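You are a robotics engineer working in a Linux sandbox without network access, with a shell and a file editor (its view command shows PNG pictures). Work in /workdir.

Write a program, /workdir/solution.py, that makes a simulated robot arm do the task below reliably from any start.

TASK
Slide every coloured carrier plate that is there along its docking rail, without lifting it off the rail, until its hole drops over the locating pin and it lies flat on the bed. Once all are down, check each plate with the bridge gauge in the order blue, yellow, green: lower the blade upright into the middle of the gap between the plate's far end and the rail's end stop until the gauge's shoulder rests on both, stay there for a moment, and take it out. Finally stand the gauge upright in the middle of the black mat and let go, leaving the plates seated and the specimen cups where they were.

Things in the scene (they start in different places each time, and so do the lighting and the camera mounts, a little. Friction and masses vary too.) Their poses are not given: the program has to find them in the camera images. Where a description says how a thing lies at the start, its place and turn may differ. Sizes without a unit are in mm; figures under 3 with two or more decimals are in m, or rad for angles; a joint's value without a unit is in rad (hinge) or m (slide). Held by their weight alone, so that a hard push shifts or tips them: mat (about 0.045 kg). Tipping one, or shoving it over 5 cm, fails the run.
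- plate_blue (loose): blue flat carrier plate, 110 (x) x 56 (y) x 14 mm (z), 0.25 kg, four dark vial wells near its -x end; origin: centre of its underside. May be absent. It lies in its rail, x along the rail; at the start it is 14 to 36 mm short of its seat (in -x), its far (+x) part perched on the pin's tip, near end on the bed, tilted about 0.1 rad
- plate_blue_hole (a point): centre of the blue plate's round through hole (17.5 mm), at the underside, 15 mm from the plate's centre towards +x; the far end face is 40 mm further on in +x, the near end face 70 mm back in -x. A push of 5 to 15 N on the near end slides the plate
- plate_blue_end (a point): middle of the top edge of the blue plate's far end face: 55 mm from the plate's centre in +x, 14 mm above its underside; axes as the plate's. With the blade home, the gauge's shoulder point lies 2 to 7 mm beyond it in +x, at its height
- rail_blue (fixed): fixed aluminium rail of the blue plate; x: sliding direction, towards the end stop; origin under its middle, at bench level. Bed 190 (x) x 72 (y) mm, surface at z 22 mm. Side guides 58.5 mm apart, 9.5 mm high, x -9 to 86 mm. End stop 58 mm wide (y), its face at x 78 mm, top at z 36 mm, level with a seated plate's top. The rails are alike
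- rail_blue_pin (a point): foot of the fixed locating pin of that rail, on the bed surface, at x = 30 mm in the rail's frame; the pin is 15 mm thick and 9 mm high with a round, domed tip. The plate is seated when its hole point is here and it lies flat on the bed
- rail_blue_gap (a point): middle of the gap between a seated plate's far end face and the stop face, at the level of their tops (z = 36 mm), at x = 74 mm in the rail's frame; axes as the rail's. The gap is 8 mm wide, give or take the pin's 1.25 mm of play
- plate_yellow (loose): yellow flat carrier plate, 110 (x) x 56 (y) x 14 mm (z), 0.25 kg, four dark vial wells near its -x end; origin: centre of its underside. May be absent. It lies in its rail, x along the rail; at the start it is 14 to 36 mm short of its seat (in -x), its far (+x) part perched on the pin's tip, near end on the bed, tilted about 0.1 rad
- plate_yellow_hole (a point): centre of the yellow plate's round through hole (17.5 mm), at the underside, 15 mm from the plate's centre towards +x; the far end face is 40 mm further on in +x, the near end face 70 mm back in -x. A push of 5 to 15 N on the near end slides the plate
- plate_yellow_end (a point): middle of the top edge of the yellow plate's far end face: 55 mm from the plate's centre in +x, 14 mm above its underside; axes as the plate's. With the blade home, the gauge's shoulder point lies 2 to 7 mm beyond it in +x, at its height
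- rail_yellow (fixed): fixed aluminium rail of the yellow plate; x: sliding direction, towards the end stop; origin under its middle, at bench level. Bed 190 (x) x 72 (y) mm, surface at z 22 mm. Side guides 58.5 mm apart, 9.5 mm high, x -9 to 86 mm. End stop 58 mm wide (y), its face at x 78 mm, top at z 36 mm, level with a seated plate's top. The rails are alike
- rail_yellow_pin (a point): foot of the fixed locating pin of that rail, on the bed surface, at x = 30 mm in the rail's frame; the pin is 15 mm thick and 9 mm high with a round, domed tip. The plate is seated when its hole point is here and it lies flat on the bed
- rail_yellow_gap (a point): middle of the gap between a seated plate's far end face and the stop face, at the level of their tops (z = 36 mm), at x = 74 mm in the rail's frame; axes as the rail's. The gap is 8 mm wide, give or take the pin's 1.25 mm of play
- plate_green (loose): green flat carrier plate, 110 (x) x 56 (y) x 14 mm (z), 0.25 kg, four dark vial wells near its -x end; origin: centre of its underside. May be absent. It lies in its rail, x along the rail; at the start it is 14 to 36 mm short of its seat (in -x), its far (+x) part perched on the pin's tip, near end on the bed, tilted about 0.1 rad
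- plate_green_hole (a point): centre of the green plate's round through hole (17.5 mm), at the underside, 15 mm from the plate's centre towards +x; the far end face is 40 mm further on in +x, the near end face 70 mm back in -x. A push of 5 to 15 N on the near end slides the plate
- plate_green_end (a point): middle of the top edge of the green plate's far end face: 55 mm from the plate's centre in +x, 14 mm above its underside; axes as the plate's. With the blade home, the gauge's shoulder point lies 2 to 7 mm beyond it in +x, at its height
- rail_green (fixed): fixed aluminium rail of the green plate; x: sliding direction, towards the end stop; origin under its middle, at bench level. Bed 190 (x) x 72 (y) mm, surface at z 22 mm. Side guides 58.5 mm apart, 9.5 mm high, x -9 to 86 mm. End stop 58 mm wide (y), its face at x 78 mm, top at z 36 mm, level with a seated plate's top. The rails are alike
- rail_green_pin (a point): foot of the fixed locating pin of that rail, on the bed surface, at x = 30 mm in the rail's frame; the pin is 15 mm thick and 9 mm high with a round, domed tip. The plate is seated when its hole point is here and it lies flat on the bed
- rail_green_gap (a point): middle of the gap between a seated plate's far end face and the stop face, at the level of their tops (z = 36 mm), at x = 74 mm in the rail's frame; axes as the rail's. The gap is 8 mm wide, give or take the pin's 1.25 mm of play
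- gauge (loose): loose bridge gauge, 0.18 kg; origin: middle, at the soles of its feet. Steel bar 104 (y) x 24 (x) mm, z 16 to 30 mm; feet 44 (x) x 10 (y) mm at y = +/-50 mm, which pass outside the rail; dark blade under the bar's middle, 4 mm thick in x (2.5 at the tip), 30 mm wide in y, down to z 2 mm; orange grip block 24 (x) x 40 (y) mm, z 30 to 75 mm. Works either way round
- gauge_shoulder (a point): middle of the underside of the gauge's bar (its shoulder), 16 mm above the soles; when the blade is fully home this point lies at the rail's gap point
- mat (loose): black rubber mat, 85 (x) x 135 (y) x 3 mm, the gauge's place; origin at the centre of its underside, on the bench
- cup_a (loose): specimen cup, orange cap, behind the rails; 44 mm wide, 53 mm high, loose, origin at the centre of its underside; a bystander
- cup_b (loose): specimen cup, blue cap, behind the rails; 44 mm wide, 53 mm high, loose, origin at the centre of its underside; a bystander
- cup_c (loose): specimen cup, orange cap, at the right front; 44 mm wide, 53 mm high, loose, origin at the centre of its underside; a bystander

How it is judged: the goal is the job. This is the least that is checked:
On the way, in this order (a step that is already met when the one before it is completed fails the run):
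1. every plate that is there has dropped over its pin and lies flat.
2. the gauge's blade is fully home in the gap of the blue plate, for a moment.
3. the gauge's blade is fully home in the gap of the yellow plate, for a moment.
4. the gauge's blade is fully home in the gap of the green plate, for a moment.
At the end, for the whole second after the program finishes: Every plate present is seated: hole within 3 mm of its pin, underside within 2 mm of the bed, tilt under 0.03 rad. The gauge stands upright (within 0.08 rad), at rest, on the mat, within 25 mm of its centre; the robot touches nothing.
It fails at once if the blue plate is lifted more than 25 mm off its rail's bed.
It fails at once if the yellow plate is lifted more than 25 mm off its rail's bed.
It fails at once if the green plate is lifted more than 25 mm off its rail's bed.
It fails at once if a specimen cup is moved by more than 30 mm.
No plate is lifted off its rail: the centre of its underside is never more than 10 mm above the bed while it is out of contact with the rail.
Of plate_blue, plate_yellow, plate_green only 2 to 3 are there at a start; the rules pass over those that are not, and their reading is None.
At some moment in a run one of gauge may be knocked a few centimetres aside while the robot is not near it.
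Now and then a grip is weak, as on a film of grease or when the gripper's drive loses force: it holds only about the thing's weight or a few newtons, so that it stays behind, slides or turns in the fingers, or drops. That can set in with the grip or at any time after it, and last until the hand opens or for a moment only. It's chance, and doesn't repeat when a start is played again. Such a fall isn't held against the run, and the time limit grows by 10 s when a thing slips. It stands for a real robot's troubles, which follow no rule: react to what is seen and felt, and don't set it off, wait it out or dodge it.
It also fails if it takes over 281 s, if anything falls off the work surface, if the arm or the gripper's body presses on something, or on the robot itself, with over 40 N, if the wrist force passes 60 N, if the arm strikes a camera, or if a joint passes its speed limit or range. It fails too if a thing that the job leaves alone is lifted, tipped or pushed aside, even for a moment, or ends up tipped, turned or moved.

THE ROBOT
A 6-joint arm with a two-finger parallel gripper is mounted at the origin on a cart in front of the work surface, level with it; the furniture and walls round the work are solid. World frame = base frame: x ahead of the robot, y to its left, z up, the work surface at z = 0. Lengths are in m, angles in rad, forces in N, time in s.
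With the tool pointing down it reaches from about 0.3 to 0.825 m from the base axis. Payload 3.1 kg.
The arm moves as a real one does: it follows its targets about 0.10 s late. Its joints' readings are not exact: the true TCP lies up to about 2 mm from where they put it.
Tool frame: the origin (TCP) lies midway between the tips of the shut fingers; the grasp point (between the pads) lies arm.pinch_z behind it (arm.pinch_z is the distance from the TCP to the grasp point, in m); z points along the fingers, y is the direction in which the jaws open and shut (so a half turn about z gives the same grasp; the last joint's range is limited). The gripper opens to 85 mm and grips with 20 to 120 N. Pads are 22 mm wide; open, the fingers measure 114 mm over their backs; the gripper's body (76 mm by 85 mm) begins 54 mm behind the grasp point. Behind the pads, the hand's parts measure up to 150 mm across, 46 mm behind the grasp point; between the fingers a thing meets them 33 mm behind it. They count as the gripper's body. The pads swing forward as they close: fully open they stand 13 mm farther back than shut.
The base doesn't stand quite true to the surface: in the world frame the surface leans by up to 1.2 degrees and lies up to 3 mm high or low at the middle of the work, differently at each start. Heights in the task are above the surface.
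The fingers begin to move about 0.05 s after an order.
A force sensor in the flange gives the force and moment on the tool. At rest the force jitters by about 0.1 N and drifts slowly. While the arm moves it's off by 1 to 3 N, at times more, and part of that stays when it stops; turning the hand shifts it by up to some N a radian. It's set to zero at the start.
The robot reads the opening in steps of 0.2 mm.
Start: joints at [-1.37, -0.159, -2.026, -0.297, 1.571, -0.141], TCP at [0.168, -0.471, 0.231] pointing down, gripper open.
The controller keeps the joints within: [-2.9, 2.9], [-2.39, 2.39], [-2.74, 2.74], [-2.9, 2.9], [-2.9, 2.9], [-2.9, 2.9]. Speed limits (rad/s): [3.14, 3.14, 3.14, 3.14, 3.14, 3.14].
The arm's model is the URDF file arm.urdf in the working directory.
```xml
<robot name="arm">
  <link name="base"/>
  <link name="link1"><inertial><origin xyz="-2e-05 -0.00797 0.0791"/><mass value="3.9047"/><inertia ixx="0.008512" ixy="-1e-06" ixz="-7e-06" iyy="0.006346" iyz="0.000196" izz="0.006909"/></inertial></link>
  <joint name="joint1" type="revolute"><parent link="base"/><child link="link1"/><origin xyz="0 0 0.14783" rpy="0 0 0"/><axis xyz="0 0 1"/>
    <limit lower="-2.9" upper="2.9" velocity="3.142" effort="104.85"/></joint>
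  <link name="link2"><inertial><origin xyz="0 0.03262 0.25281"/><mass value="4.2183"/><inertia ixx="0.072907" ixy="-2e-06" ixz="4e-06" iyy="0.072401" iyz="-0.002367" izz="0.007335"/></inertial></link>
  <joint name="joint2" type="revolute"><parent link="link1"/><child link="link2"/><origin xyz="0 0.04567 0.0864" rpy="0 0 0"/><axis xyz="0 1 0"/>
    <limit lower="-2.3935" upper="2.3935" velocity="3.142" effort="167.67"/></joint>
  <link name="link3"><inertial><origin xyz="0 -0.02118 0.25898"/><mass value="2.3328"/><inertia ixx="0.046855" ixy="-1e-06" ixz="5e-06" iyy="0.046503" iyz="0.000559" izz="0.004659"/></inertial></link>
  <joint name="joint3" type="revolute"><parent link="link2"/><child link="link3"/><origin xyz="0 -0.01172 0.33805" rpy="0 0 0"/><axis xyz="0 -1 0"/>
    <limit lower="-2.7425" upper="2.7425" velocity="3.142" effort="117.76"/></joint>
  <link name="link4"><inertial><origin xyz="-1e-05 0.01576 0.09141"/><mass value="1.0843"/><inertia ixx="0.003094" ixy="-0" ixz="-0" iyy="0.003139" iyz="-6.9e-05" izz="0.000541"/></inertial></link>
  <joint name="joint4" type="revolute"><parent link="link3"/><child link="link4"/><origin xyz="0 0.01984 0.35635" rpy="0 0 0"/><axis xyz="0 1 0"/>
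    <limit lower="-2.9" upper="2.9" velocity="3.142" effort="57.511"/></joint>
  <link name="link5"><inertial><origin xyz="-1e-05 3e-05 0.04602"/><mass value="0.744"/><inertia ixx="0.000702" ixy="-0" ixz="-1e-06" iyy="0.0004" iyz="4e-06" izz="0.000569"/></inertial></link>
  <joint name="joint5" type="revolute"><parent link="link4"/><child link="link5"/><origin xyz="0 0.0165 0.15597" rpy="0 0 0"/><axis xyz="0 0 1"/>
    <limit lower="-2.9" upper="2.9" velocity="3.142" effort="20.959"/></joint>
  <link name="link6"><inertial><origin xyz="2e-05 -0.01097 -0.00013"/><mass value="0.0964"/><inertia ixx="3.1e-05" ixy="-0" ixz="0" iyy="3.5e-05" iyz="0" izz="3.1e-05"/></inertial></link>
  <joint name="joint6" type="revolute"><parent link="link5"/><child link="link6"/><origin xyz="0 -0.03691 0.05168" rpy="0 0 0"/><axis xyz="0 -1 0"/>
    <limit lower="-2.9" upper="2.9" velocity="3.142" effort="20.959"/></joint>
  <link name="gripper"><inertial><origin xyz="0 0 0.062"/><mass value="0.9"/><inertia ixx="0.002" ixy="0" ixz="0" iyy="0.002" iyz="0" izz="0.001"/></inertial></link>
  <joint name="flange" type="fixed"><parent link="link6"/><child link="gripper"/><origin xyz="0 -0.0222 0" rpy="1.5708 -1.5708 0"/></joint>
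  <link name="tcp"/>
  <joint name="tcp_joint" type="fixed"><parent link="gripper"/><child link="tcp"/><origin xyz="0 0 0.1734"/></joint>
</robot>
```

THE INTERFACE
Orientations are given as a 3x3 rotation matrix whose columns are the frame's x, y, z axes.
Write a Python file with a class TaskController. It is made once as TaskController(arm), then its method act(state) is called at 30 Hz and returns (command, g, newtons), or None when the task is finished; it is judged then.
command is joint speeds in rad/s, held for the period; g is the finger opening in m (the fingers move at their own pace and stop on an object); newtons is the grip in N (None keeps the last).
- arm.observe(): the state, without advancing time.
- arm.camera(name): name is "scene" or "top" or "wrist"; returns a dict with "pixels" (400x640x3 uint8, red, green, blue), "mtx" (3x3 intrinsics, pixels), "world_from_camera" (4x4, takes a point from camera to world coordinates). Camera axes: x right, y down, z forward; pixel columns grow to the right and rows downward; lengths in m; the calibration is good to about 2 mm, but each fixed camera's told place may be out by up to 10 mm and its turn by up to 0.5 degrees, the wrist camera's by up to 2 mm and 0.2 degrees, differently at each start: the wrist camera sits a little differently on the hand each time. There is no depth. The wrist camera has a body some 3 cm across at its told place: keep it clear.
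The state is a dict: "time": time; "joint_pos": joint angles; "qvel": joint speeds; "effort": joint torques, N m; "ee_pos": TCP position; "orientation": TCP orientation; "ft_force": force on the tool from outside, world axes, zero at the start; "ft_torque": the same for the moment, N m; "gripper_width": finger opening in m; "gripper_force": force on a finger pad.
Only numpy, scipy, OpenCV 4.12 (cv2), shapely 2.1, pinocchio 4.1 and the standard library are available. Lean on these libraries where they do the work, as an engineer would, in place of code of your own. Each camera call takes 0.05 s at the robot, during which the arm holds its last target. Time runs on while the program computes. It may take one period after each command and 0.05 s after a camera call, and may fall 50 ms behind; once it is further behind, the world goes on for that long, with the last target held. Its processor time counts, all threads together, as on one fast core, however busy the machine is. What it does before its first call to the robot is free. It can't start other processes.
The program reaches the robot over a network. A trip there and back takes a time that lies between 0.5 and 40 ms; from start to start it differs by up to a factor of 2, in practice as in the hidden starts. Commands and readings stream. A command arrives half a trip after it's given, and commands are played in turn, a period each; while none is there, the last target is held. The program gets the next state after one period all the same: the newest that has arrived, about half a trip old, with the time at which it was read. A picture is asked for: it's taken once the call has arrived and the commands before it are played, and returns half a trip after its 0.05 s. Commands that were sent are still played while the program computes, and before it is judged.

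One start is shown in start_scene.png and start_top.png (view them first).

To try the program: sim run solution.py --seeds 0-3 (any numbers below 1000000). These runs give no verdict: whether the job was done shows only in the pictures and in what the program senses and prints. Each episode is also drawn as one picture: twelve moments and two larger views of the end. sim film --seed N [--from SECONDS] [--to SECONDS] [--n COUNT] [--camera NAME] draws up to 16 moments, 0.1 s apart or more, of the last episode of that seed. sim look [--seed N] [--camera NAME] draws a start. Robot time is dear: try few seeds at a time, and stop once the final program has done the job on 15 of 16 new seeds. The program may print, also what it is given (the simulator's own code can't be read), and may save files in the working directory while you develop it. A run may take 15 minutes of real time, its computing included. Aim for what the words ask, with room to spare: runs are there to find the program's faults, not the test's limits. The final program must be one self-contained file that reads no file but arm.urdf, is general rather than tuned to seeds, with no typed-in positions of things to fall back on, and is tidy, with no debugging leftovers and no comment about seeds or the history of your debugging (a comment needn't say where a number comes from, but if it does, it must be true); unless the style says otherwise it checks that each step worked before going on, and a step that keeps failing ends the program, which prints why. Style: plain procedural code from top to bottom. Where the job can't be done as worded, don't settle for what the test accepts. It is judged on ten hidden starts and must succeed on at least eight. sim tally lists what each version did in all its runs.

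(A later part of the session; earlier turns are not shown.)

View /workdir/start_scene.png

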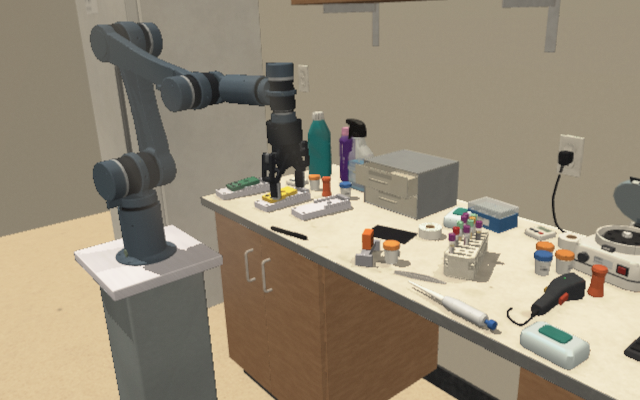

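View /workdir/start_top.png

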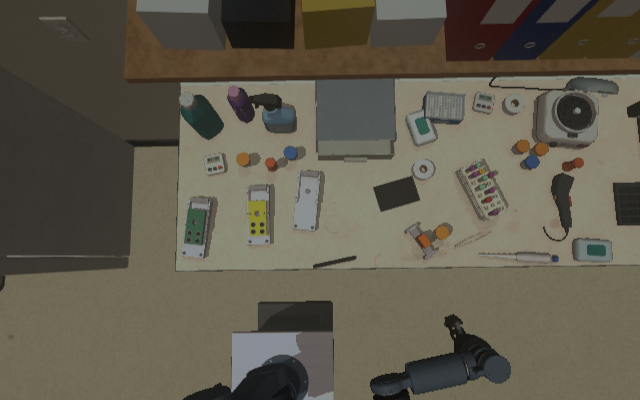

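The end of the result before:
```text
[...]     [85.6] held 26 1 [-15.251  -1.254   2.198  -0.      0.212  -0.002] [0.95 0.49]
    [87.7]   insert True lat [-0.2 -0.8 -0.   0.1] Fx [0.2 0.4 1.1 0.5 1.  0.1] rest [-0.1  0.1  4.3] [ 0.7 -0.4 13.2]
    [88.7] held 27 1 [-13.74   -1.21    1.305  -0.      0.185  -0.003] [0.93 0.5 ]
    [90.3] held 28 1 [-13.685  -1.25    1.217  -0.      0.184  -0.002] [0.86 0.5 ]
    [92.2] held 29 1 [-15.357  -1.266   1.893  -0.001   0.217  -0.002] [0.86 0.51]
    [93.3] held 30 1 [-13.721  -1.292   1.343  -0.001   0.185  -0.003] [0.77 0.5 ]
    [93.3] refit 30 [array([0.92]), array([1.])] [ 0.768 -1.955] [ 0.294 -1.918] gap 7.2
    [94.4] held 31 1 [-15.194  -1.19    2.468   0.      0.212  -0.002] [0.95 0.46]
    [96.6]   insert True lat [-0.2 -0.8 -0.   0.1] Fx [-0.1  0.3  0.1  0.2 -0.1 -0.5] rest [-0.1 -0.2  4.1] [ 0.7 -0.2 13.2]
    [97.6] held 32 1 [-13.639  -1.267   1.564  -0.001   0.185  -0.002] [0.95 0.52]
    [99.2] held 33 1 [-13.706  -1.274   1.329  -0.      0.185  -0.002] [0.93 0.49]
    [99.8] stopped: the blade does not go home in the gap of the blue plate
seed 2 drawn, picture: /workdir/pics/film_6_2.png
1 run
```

```bash
cd /workdir; cat >> viz.py <<'E'
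def load(n):
    import pickle
    V=[];f=open(n+'.v','rb')
    while True:
        try: d=pickle.load(f)
        except EOFError: return V
        d['rgb']=d['rgb'].astype(np.float32);V.append(SimpleNamespace(**d))
E
cat > t_h.py <<'E'
exec(open('solution.py').read());exec(open('viz.py').read())
A=load('d/run_26957810_2084');B=load('d/run_27185399_2104');ims=[]
for V,ks in((A,(15,27,35)),(B,(16,17,18))):
    for k in ks:
        v=V[k];ims.append(overlay(v,[(gauge_model,v.tool@V[13].held)],(960,560)))
mont(ims,2)
E
python t_h.py
```

View /workdir/m.png

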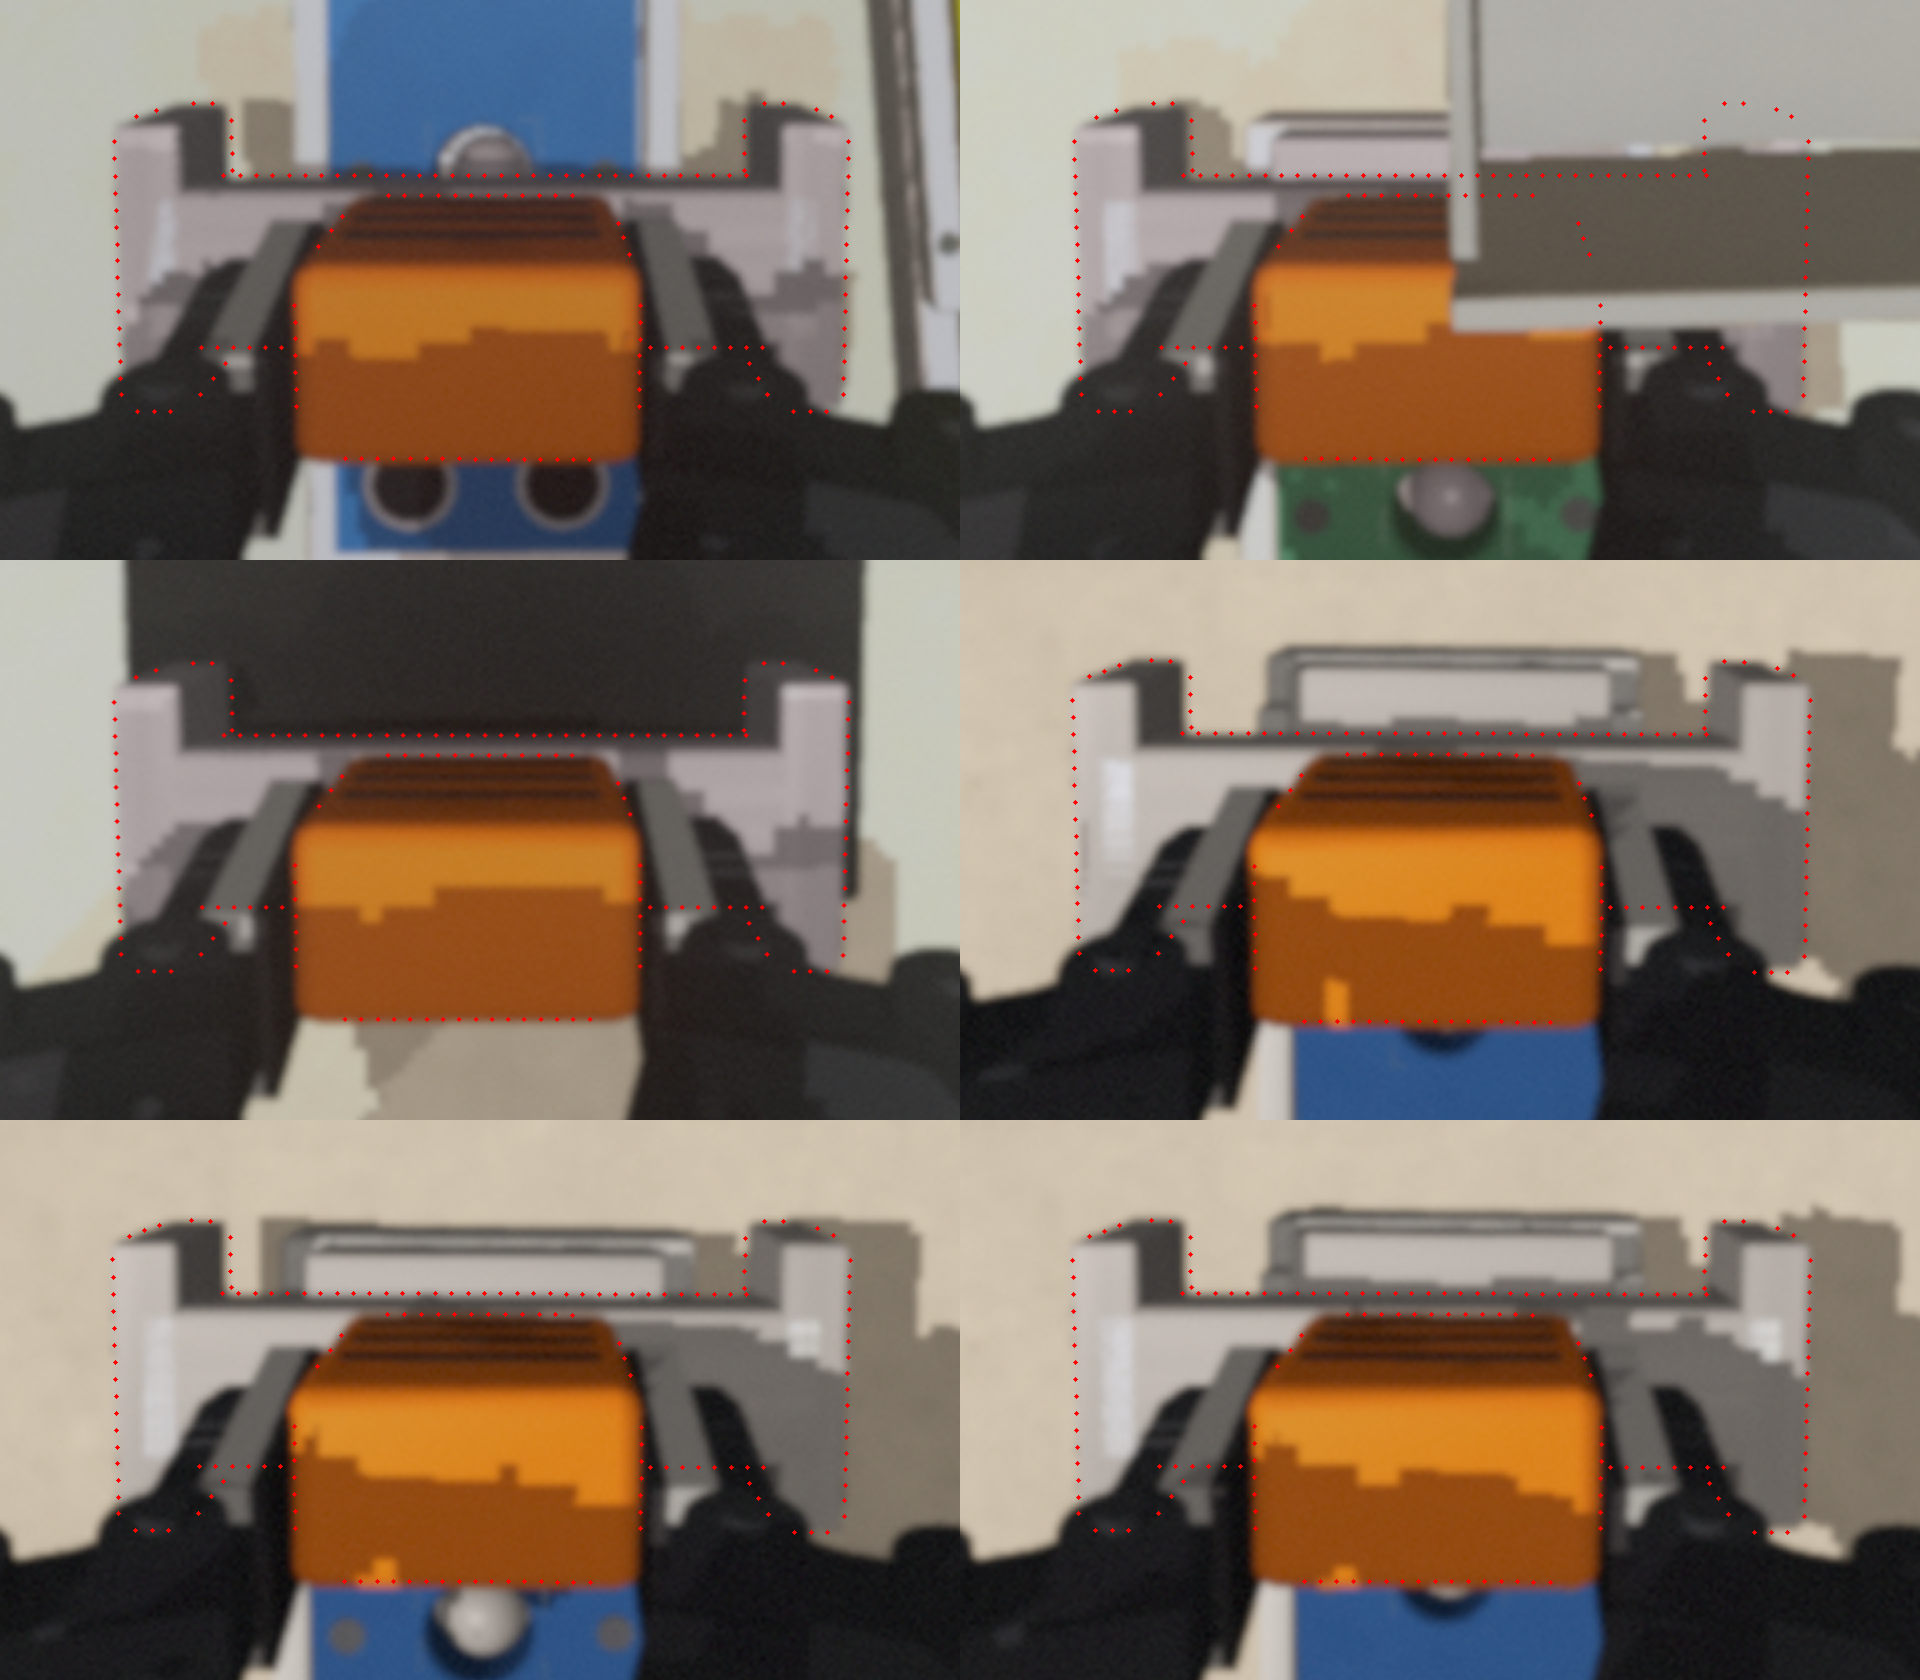

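```bash
cd /workdir; cat > t_l.py <<'E'
exec(open('solution.py').read());exec(open('viz.py').read())
import pickle
L=pickle.load(open('d/run_26957810_2084.l','rb'))
np.set_printoptions(precision=1,suppress=True,linewidth=200)
for i,(s,q) in enumerate(L):
    if 87.2<s['time']<91.4 and i%2==0: print(round(s['time'],2),s['ee_pos']*1000,(q-L[i-1][1])*30000,(s['joint_pos']-L[i-4][1])*1000,s['ft_force'])
A=load('d/run_26957810_2084')
mont([cv2.resize(A[k].rgb[...,::-1].astype(np.uint8),None,fx=1.5,fy=1.5) for k in (24,25,26,27)],2)
E
python t_l.py
```

View /workdir/m.png

```text
87.24 [ 664.6 -115.8   89. ] [0. 0. 0. 0. 0. 0.] [ 0.5 -0.1 -3.7 -2.7  0.5 -1.6] [ 3.1 -1.  -1.6]
87.31 [ 664.9 -115.9   89.3] [0. 0. 0. 0. 0. 0.] [ 0.5 -0.1 -2.7 -2.   0.3 -1.2] [ 3.1 -1.  -1.7]
87.38 [ 665.1 -116.    89.5] [0. 0. 0. 0. 0. 0.] [ 0.5 -0.  -2.1 -1.5  0.1 -0.9] [ 2.9 -1.  -1.4]
87.44 [ 665.2 -116.1   89.7] [0. 0. 0. 0. 0. 0.] [ 0.5 -0.1 -1.6 -1.2  0.  -0.6] [ 3.1 -0.6 -1.5]
87.51 [ 665.3 -116.1   89.8] [0. 0. 0. 0. 0. 0.] [ 0.5 -0.  -1.2 -0.9 -0.1 -0.5] [ 3.  -1.  -1.7]
87.64 [ 665.4 -116.2   89.9] [0. 0. 0. 0. 0. 0.] [ 0.5 -0.  -0.8 -0.6 -0.2 -0.3] [ 3.1 -0.9 -1.5]
87.71 [ 665.5 -116.2   90. ] [0. 0. 0. 0. 0. 0.] [ 0.5 -0.  -0.6 -0.5 -0.2 -0.2] [ 2.9 -1.1 -1.8]
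87.78 [ 665.5 -116.2   90. ] [0. 0. 0. 0. 0. 0.] [ 0.3 -0.  -0.   0.  -0.2  0.1] [ 3.  -0.6 -1.9]
87.84 [ 665.5 -116.2   90. ] [0. 0. 0. 0. 0. 0.] [ 0.2 -0.   0.   0.1 -0.2  0.1] [ 3.3 -0.5 -1.8]
87.91 [ 665.5 -116.2   90. ] [0. 0. 0. 0. 0. 0.] [ 0.2 -0.   0.1  0.1 -0.2  0.1] [ 3.1 -1.  -1.7]
87.97 [ 665.5 -116.2   90.1] [0. 0. 0. 0. 0. 0.] [ 0.2 -0.   0.1  0.1 -0.2  0.2] [ 3.4 -1.2 -1.6]
88.04 [ 665.6 -116.2   90.1] [ -0.   17.2  -3.  -20.2   0.   -0. ] [ 0.2 -0.   0.2  0.2 -0.2  0.2] [ 3.5 -0.9 -1.6]
88.11 [ 665.6 -116.2   90. ] [ -0.   17.2  -3.  -20.2   0.   -0. ] [ 0.2  0.1  0.2  0.1 -0.3  0.2] [ 3.4 -0.7 -1.3]
88.17 [ 665.4 -116.2   89.2] [ -0.   17.2  -2.9 -20.2   0.   -0. ] [ 0.2  0.   0.3  1.5 -0.3  0.2] [ 3.3 -0.6 -1.4]
88.24 [ 665.2 -116.1   88.4] [ -0.   17.3  -2.9 -20.2   0.   -0. ] [ 0.2  0.2  0.6  2.8 -0.2  0.2] [ 3.8 -0.8 -1.4]
88.31 [ 665.  -116.1   87.6] [ -0.   17.3  -2.9 -20.2   0.   -0. ] [ 0.3  0.2  0.8  4.2 -0.2  0.2] [ 3.8 -0.9 -1.1]
88.38 [ 665.  -116.1   86.9] [ -0.   17.3  -2.8 -20.2   0.   -0. ] [ 0.2  0.3  0.9  4.7 -0.3  0.2] [ 3.6 -0.9 -1.3]
88.44 [ 665.4 -116.2   87. ] [  0.2  18.6  -0.6 -19.3  -0.    0.2] [ 0.3  0.2  1.2  3.4 -0.3  0.2] [ 3.6 -0.9 -1.4]
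88.51 [ 665.6 -116.2   86.7] [ -0.   17.5  -2.6 -20.    0.   -0. ] [ 0.3  0.2  1.3  2.5 -0.3  0.2] [ 3.9 -0.8 -1.1]
88.58 [ 665.7 -116.3   86.3] [ -0.2  16.6  -4.  -20.6   0.   -0.2] [ 0.2  0.2  1.3  1.9 -0.3  0.2] [ 3.7 -0.8 -1.2]
88.64 [ 665.9 -116.3   86. ] [ -0.3  15.8  -5.3 -21.1   0.1  -0.3] [ 0.2  0.2  1.5  1.4 -0.3  0.2] [ 3.4 -1.1 -1.2]
88.71 [ 666.  -116.4   85.7] [ -0.5  15.   -6.6 -21.7   0.1  -0.5] [ 0.2  0.2  1.7  1.1 -0.3  0.2] [ 3.5 -0.8 -1. ]
88.78 [ 666.2 -116.4   85.4] [ -0.7  14.3  -8.  -22.2   0.1  -0.7] [ 0.3  0.2  2.1  0.8 -0.3  0.2] [ 3.4 -0.9 -1.3]
88.84 [ 666.3 -116.5   85.1] [ -0.8  13.5  -9.3 -22.7   0.2  -0.8] [ 0.3  0.2  2.5  0.6 -0.3  0.2] [ 3.6 -1.1 -1.4]
88.91 [ 666.5 -116.5   84.9] [ -1.   12.7 -10.6 -23.3   0.2  -1. ] [ 0.3  0.2  3.   0.5 -0.3  0.3] [ 3.8 -0.8 -1.5]
88.97 [ 666.6 -116.6   84.7] [ -1.2  11.9 -12.  -23.8   0.2  -1.2] [ 0.4  0.1  3.6  0.4 -0.3  0.3] [ 3.8 -1.3 -1.3]
89.04 [ 666.8 -116.6   84.5] [ -1.3  11.1 -13.3 -24.4   0.3  -1.3] [ 0.4  0.1  4.2  0.2 -0.3  0.4] [ 4.2 -1.2 -1.1]
89.11 [ 666.3 -116.5   83.7] [ -0.8  13.7  -9.  -22.7   0.2  -0.8] [ 0.5  0.   3.4  0.1 -0.3  0.5] [ 3.6 -1.2 -1.1]
89.17 [ 665.6 -116.3   82.4] [ -0.1  17.3  -2.9 -20.3   0.   -0.1] [ 0.6  0.2  2.4  0.3 -0.3  0.6] [ 3.9 -1.2 -1.7]
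89.24 [ 665.3 -116.1   81.6] [  0.3  19.3   0.4 -18.9  -0.1   0.3] [ 0.7  0.2  1.8  0.2 -0.3  0.6] [ 3.3 -1.6 -1.3]
89.31 [ 665.  -116.1   80.9] [  0.5  20.5   2.4 -18.1  -0.1   0.5] [ 0.7  0.2  1.4  0.2 -0.4  0.6] [ 3.3 -1.3 -1.2]
89.38 [ 665.  -116.1   80.2] [  0.7  21.    3.2 -17.8  -0.1   0.6] [ 0.7  0.2  1.   0.2 -0.4  0.6] [ 3.4 -1.6 -1.3]
89.44 [ 664.9 -116.1   79.6] [  0.7  21.1   3.5 -17.7  -0.1   0.7] [ 0.6  0.2  0.8  0.1 -0.3  0.6] [ 3.1 -0.8 -0.7]
89.51 [ 664.9 -116.    78.9] [  0.6  21.    3.3 -17.7  -0.1   0.6] [ 0.6  0.2  0.6  0.1 -0.3  0.6] [ 3.3 -1.4 -1.4]
89.58 [ 664.9 -116.1   78.3] [  0.7  21.    3.4 -17.7  -0.1   0.6] [ 0.6  0.2  0.4  0.1 -0.3  0.5] [ 3.8 -1.6 -1.3]
89.64 [ 664.9 -116.    77.6] [  0.6  21.    3.4 -17.7  -0.1   0.6] [ 0.5  0.2  0.1  0.1 -0.3  0.5] [ 3.7 -1.1 -1.3]
89.71 [ 665.  -116.1   77. ] [  0.6  21.    3.3 -17.7  -0.1   0.6] [ 0.5  0.2 -0.1  0.1 -0.3  0.4] [ 4.1 -1.  -1.1]
89.78 [ 664.9 -116.    76.4] [  0.6  21.    3.3 -17.7  -0.1   0.6] [ 0.4  0.2 -0.3  0.1 -0.3  0.4] [ 3.8 -1.4 -1. ]
89.84 [ 664.9 -116.1   75.7] [  0.6  21.    3.3 -17.7  -0.1   0.6] [ 0.4  0.2 -0.5  0.1 -0.3  0.4] [ 3.5 -1.1 -1.2]
89.91 [ 664.9 -116.    75.1] [  0.6  21.    3.3 -17.7  -0.1   0.6] [ 0.4  0.2 -0.7  0.1 -0.3  0.3] [ 3.9 -1.1 -1.5]
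89.97 [ 664.9 -116.1   74.4] [  0.6  21.    3.4 -17.6  -0.1   0.6] [ 0.3  0.2 -1.   0.1 -0.3  0.3] [ 3.4 -1.1 -1.2]
90.04 [ 664.9 -116.    73.8] [  0.6  21.    3.4 -17.6  -0.1   0.6] [ 0.3  0.2 -1.2  0.1 -0.3  0.2] [ 3.5 -1.  -1.5]
90.11 [ 664.9 -116.    73.2] [  0.6  21.    3.4 -17.6  -0.1   0.6] [ 0.2  0.2 -1.4  0.1 -0.3  0.2] [ 3.9 -1.2 -1.8]
90.17 [ 664.9 -116.    72.5] [  0.6  21.    3.4 -17.6  -0.1   0.6] [ 0.2  0.2 -1.6  0.1 -0.2  0.1] [ 3.3 -1.1 -1.5]
90.24 [ 664.9 -116.1   71.9] [  0.6  21.    3.5 -17.6  -0.1   0.6] [ 0.1  0.2 -1.8  0.1 -0.2  0.1] [ 3.8 -1.1 -1.1]
90.31 [ 664.9 -116.    71.2] [  0.6  21.    3.5 -17.5  -0.1   0.6] [ 0.1  0.2 -2.   0.1 -0.2  0.1] [ 3.9 -0.8 -1.6]
90.38 [ 664.9 -116.    70.6] [  0.6  21.1   3.6 -17.5  -0.1   0.6] [ 0.1  0.2 -2.3  0.1 -0.2  0. ] [ 3.8 -0.7 -2. ]
90.44 [ 664.9 -116.    69.9] [  0.6  21.1   3.7 -17.5  -0.1   0.6] [ 0.   0.2 -2.5  0.1 -0.2 -0. ] [ 4.2 -1.2 -1.7]
90.51 [ 664.9 -116.    69.3] [  0.6  21.2   3.9 -17.4  -0.1   0.6] [-0.   0.2 -2.8  0.1 -0.2 -0.1] [ 3.6 -1.1 -1.8]
90.58 [ 664.9 -116.    68.6] [  0.7  21.3   4.  -17.3  -0.1   0.6] [-0.1  0.2 -3.   0.1 -0.2 -0.1] [ 3.3 -0.9 -1.3]
90.64 [ 665.3 -116.2   68.4] [  0.2  19.3   0.6 -18.7  -0.    0.2] [-0.1  0.3 -2.3  0.2 -0.2 -0.1] [ 3.  -1.  -1.5]
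90.71 [ 665.8 -116.3   68.4] [ -0.4  16.5  -4.3 -20.8   0.1  -0.4] [-0.2  0.1 -1.4 -0.  -0.2 -0.2] [ 3.7 -1.  -1.6]
90.78 [ 666.2 -116.4   68.4] [ -0.8  14.6  -7.6 -22.2   0.2  -0.7] [-0.2 -0.  -0.8 -0.2 -0.2 -0.2] [ 3.7 -0.9 -1.1]
90.84 [ 666.5 -116.5   68.3] [ -1.1  13.  -10.4 -23.4   0.2  -1.1] [-0.2 -0.3 -0.2 -0.5 -0.2 -0.2] [ 3.1 -0.5  0.6]
90.91 [ 666.7 -116.6   68.3] [  0.1 -54.5   4.4  58.8  -0.    0.1] [-0.1 -0.6  0.3 -0.6 -0.2 -0.1] [ 1.4 -0.   2.8]
90.97 [ 666.8 -116.6   68.3] [0. 0. 0. 0. 0. 0.] [-0.  -1.2  0.9  0.  -0.2 -0. ] [-0.2  0.4  3.9]
91.04 [ 666.8 -116.6   68.3] [0. 0. 0. 0. 0. 0.] [ 0.   0.2  1.1 -1.1 -0.2  0. ] [-0.3 -0.1  4.1]
91.11 [ 666.8 -116.6   68.3] [0. 0. 0. 0. 0. 0.] [ 0.   0.2  1.1 -1.2 -0.2  0. ] [-0.4  0.2  3.9]
91.17 [ 666.8 -116.6   68.3] [0. 0. 0. 0. 0. 0.] [ 0.   0.2  1.1 -1.1 -0.2  0. ] [-0.6  0.4  4.1]
91.24 [ 666.8 -116.6   68.3] [0. 0. 0. 0. 0. 0.] [ 0.   0.2  1.1 -1.2 -0.2  0. ] [-0.7  0.1  4. ]
91.31 [ 666.8 -116.6   68.3] [0. 0. 0. 0. 0. 0.] [ 0.   0.2  1.1 -1.2 -0.2  0. ] [-0.9  0.2  3.8]
91.38 [ 666.8 -116.6   68.3] [0. 0. 0. 0. 0. 0.] [ 0.   0.2  1.1 -1.2 -0.2  0. ] [-0.5  0.3  3.9]
```

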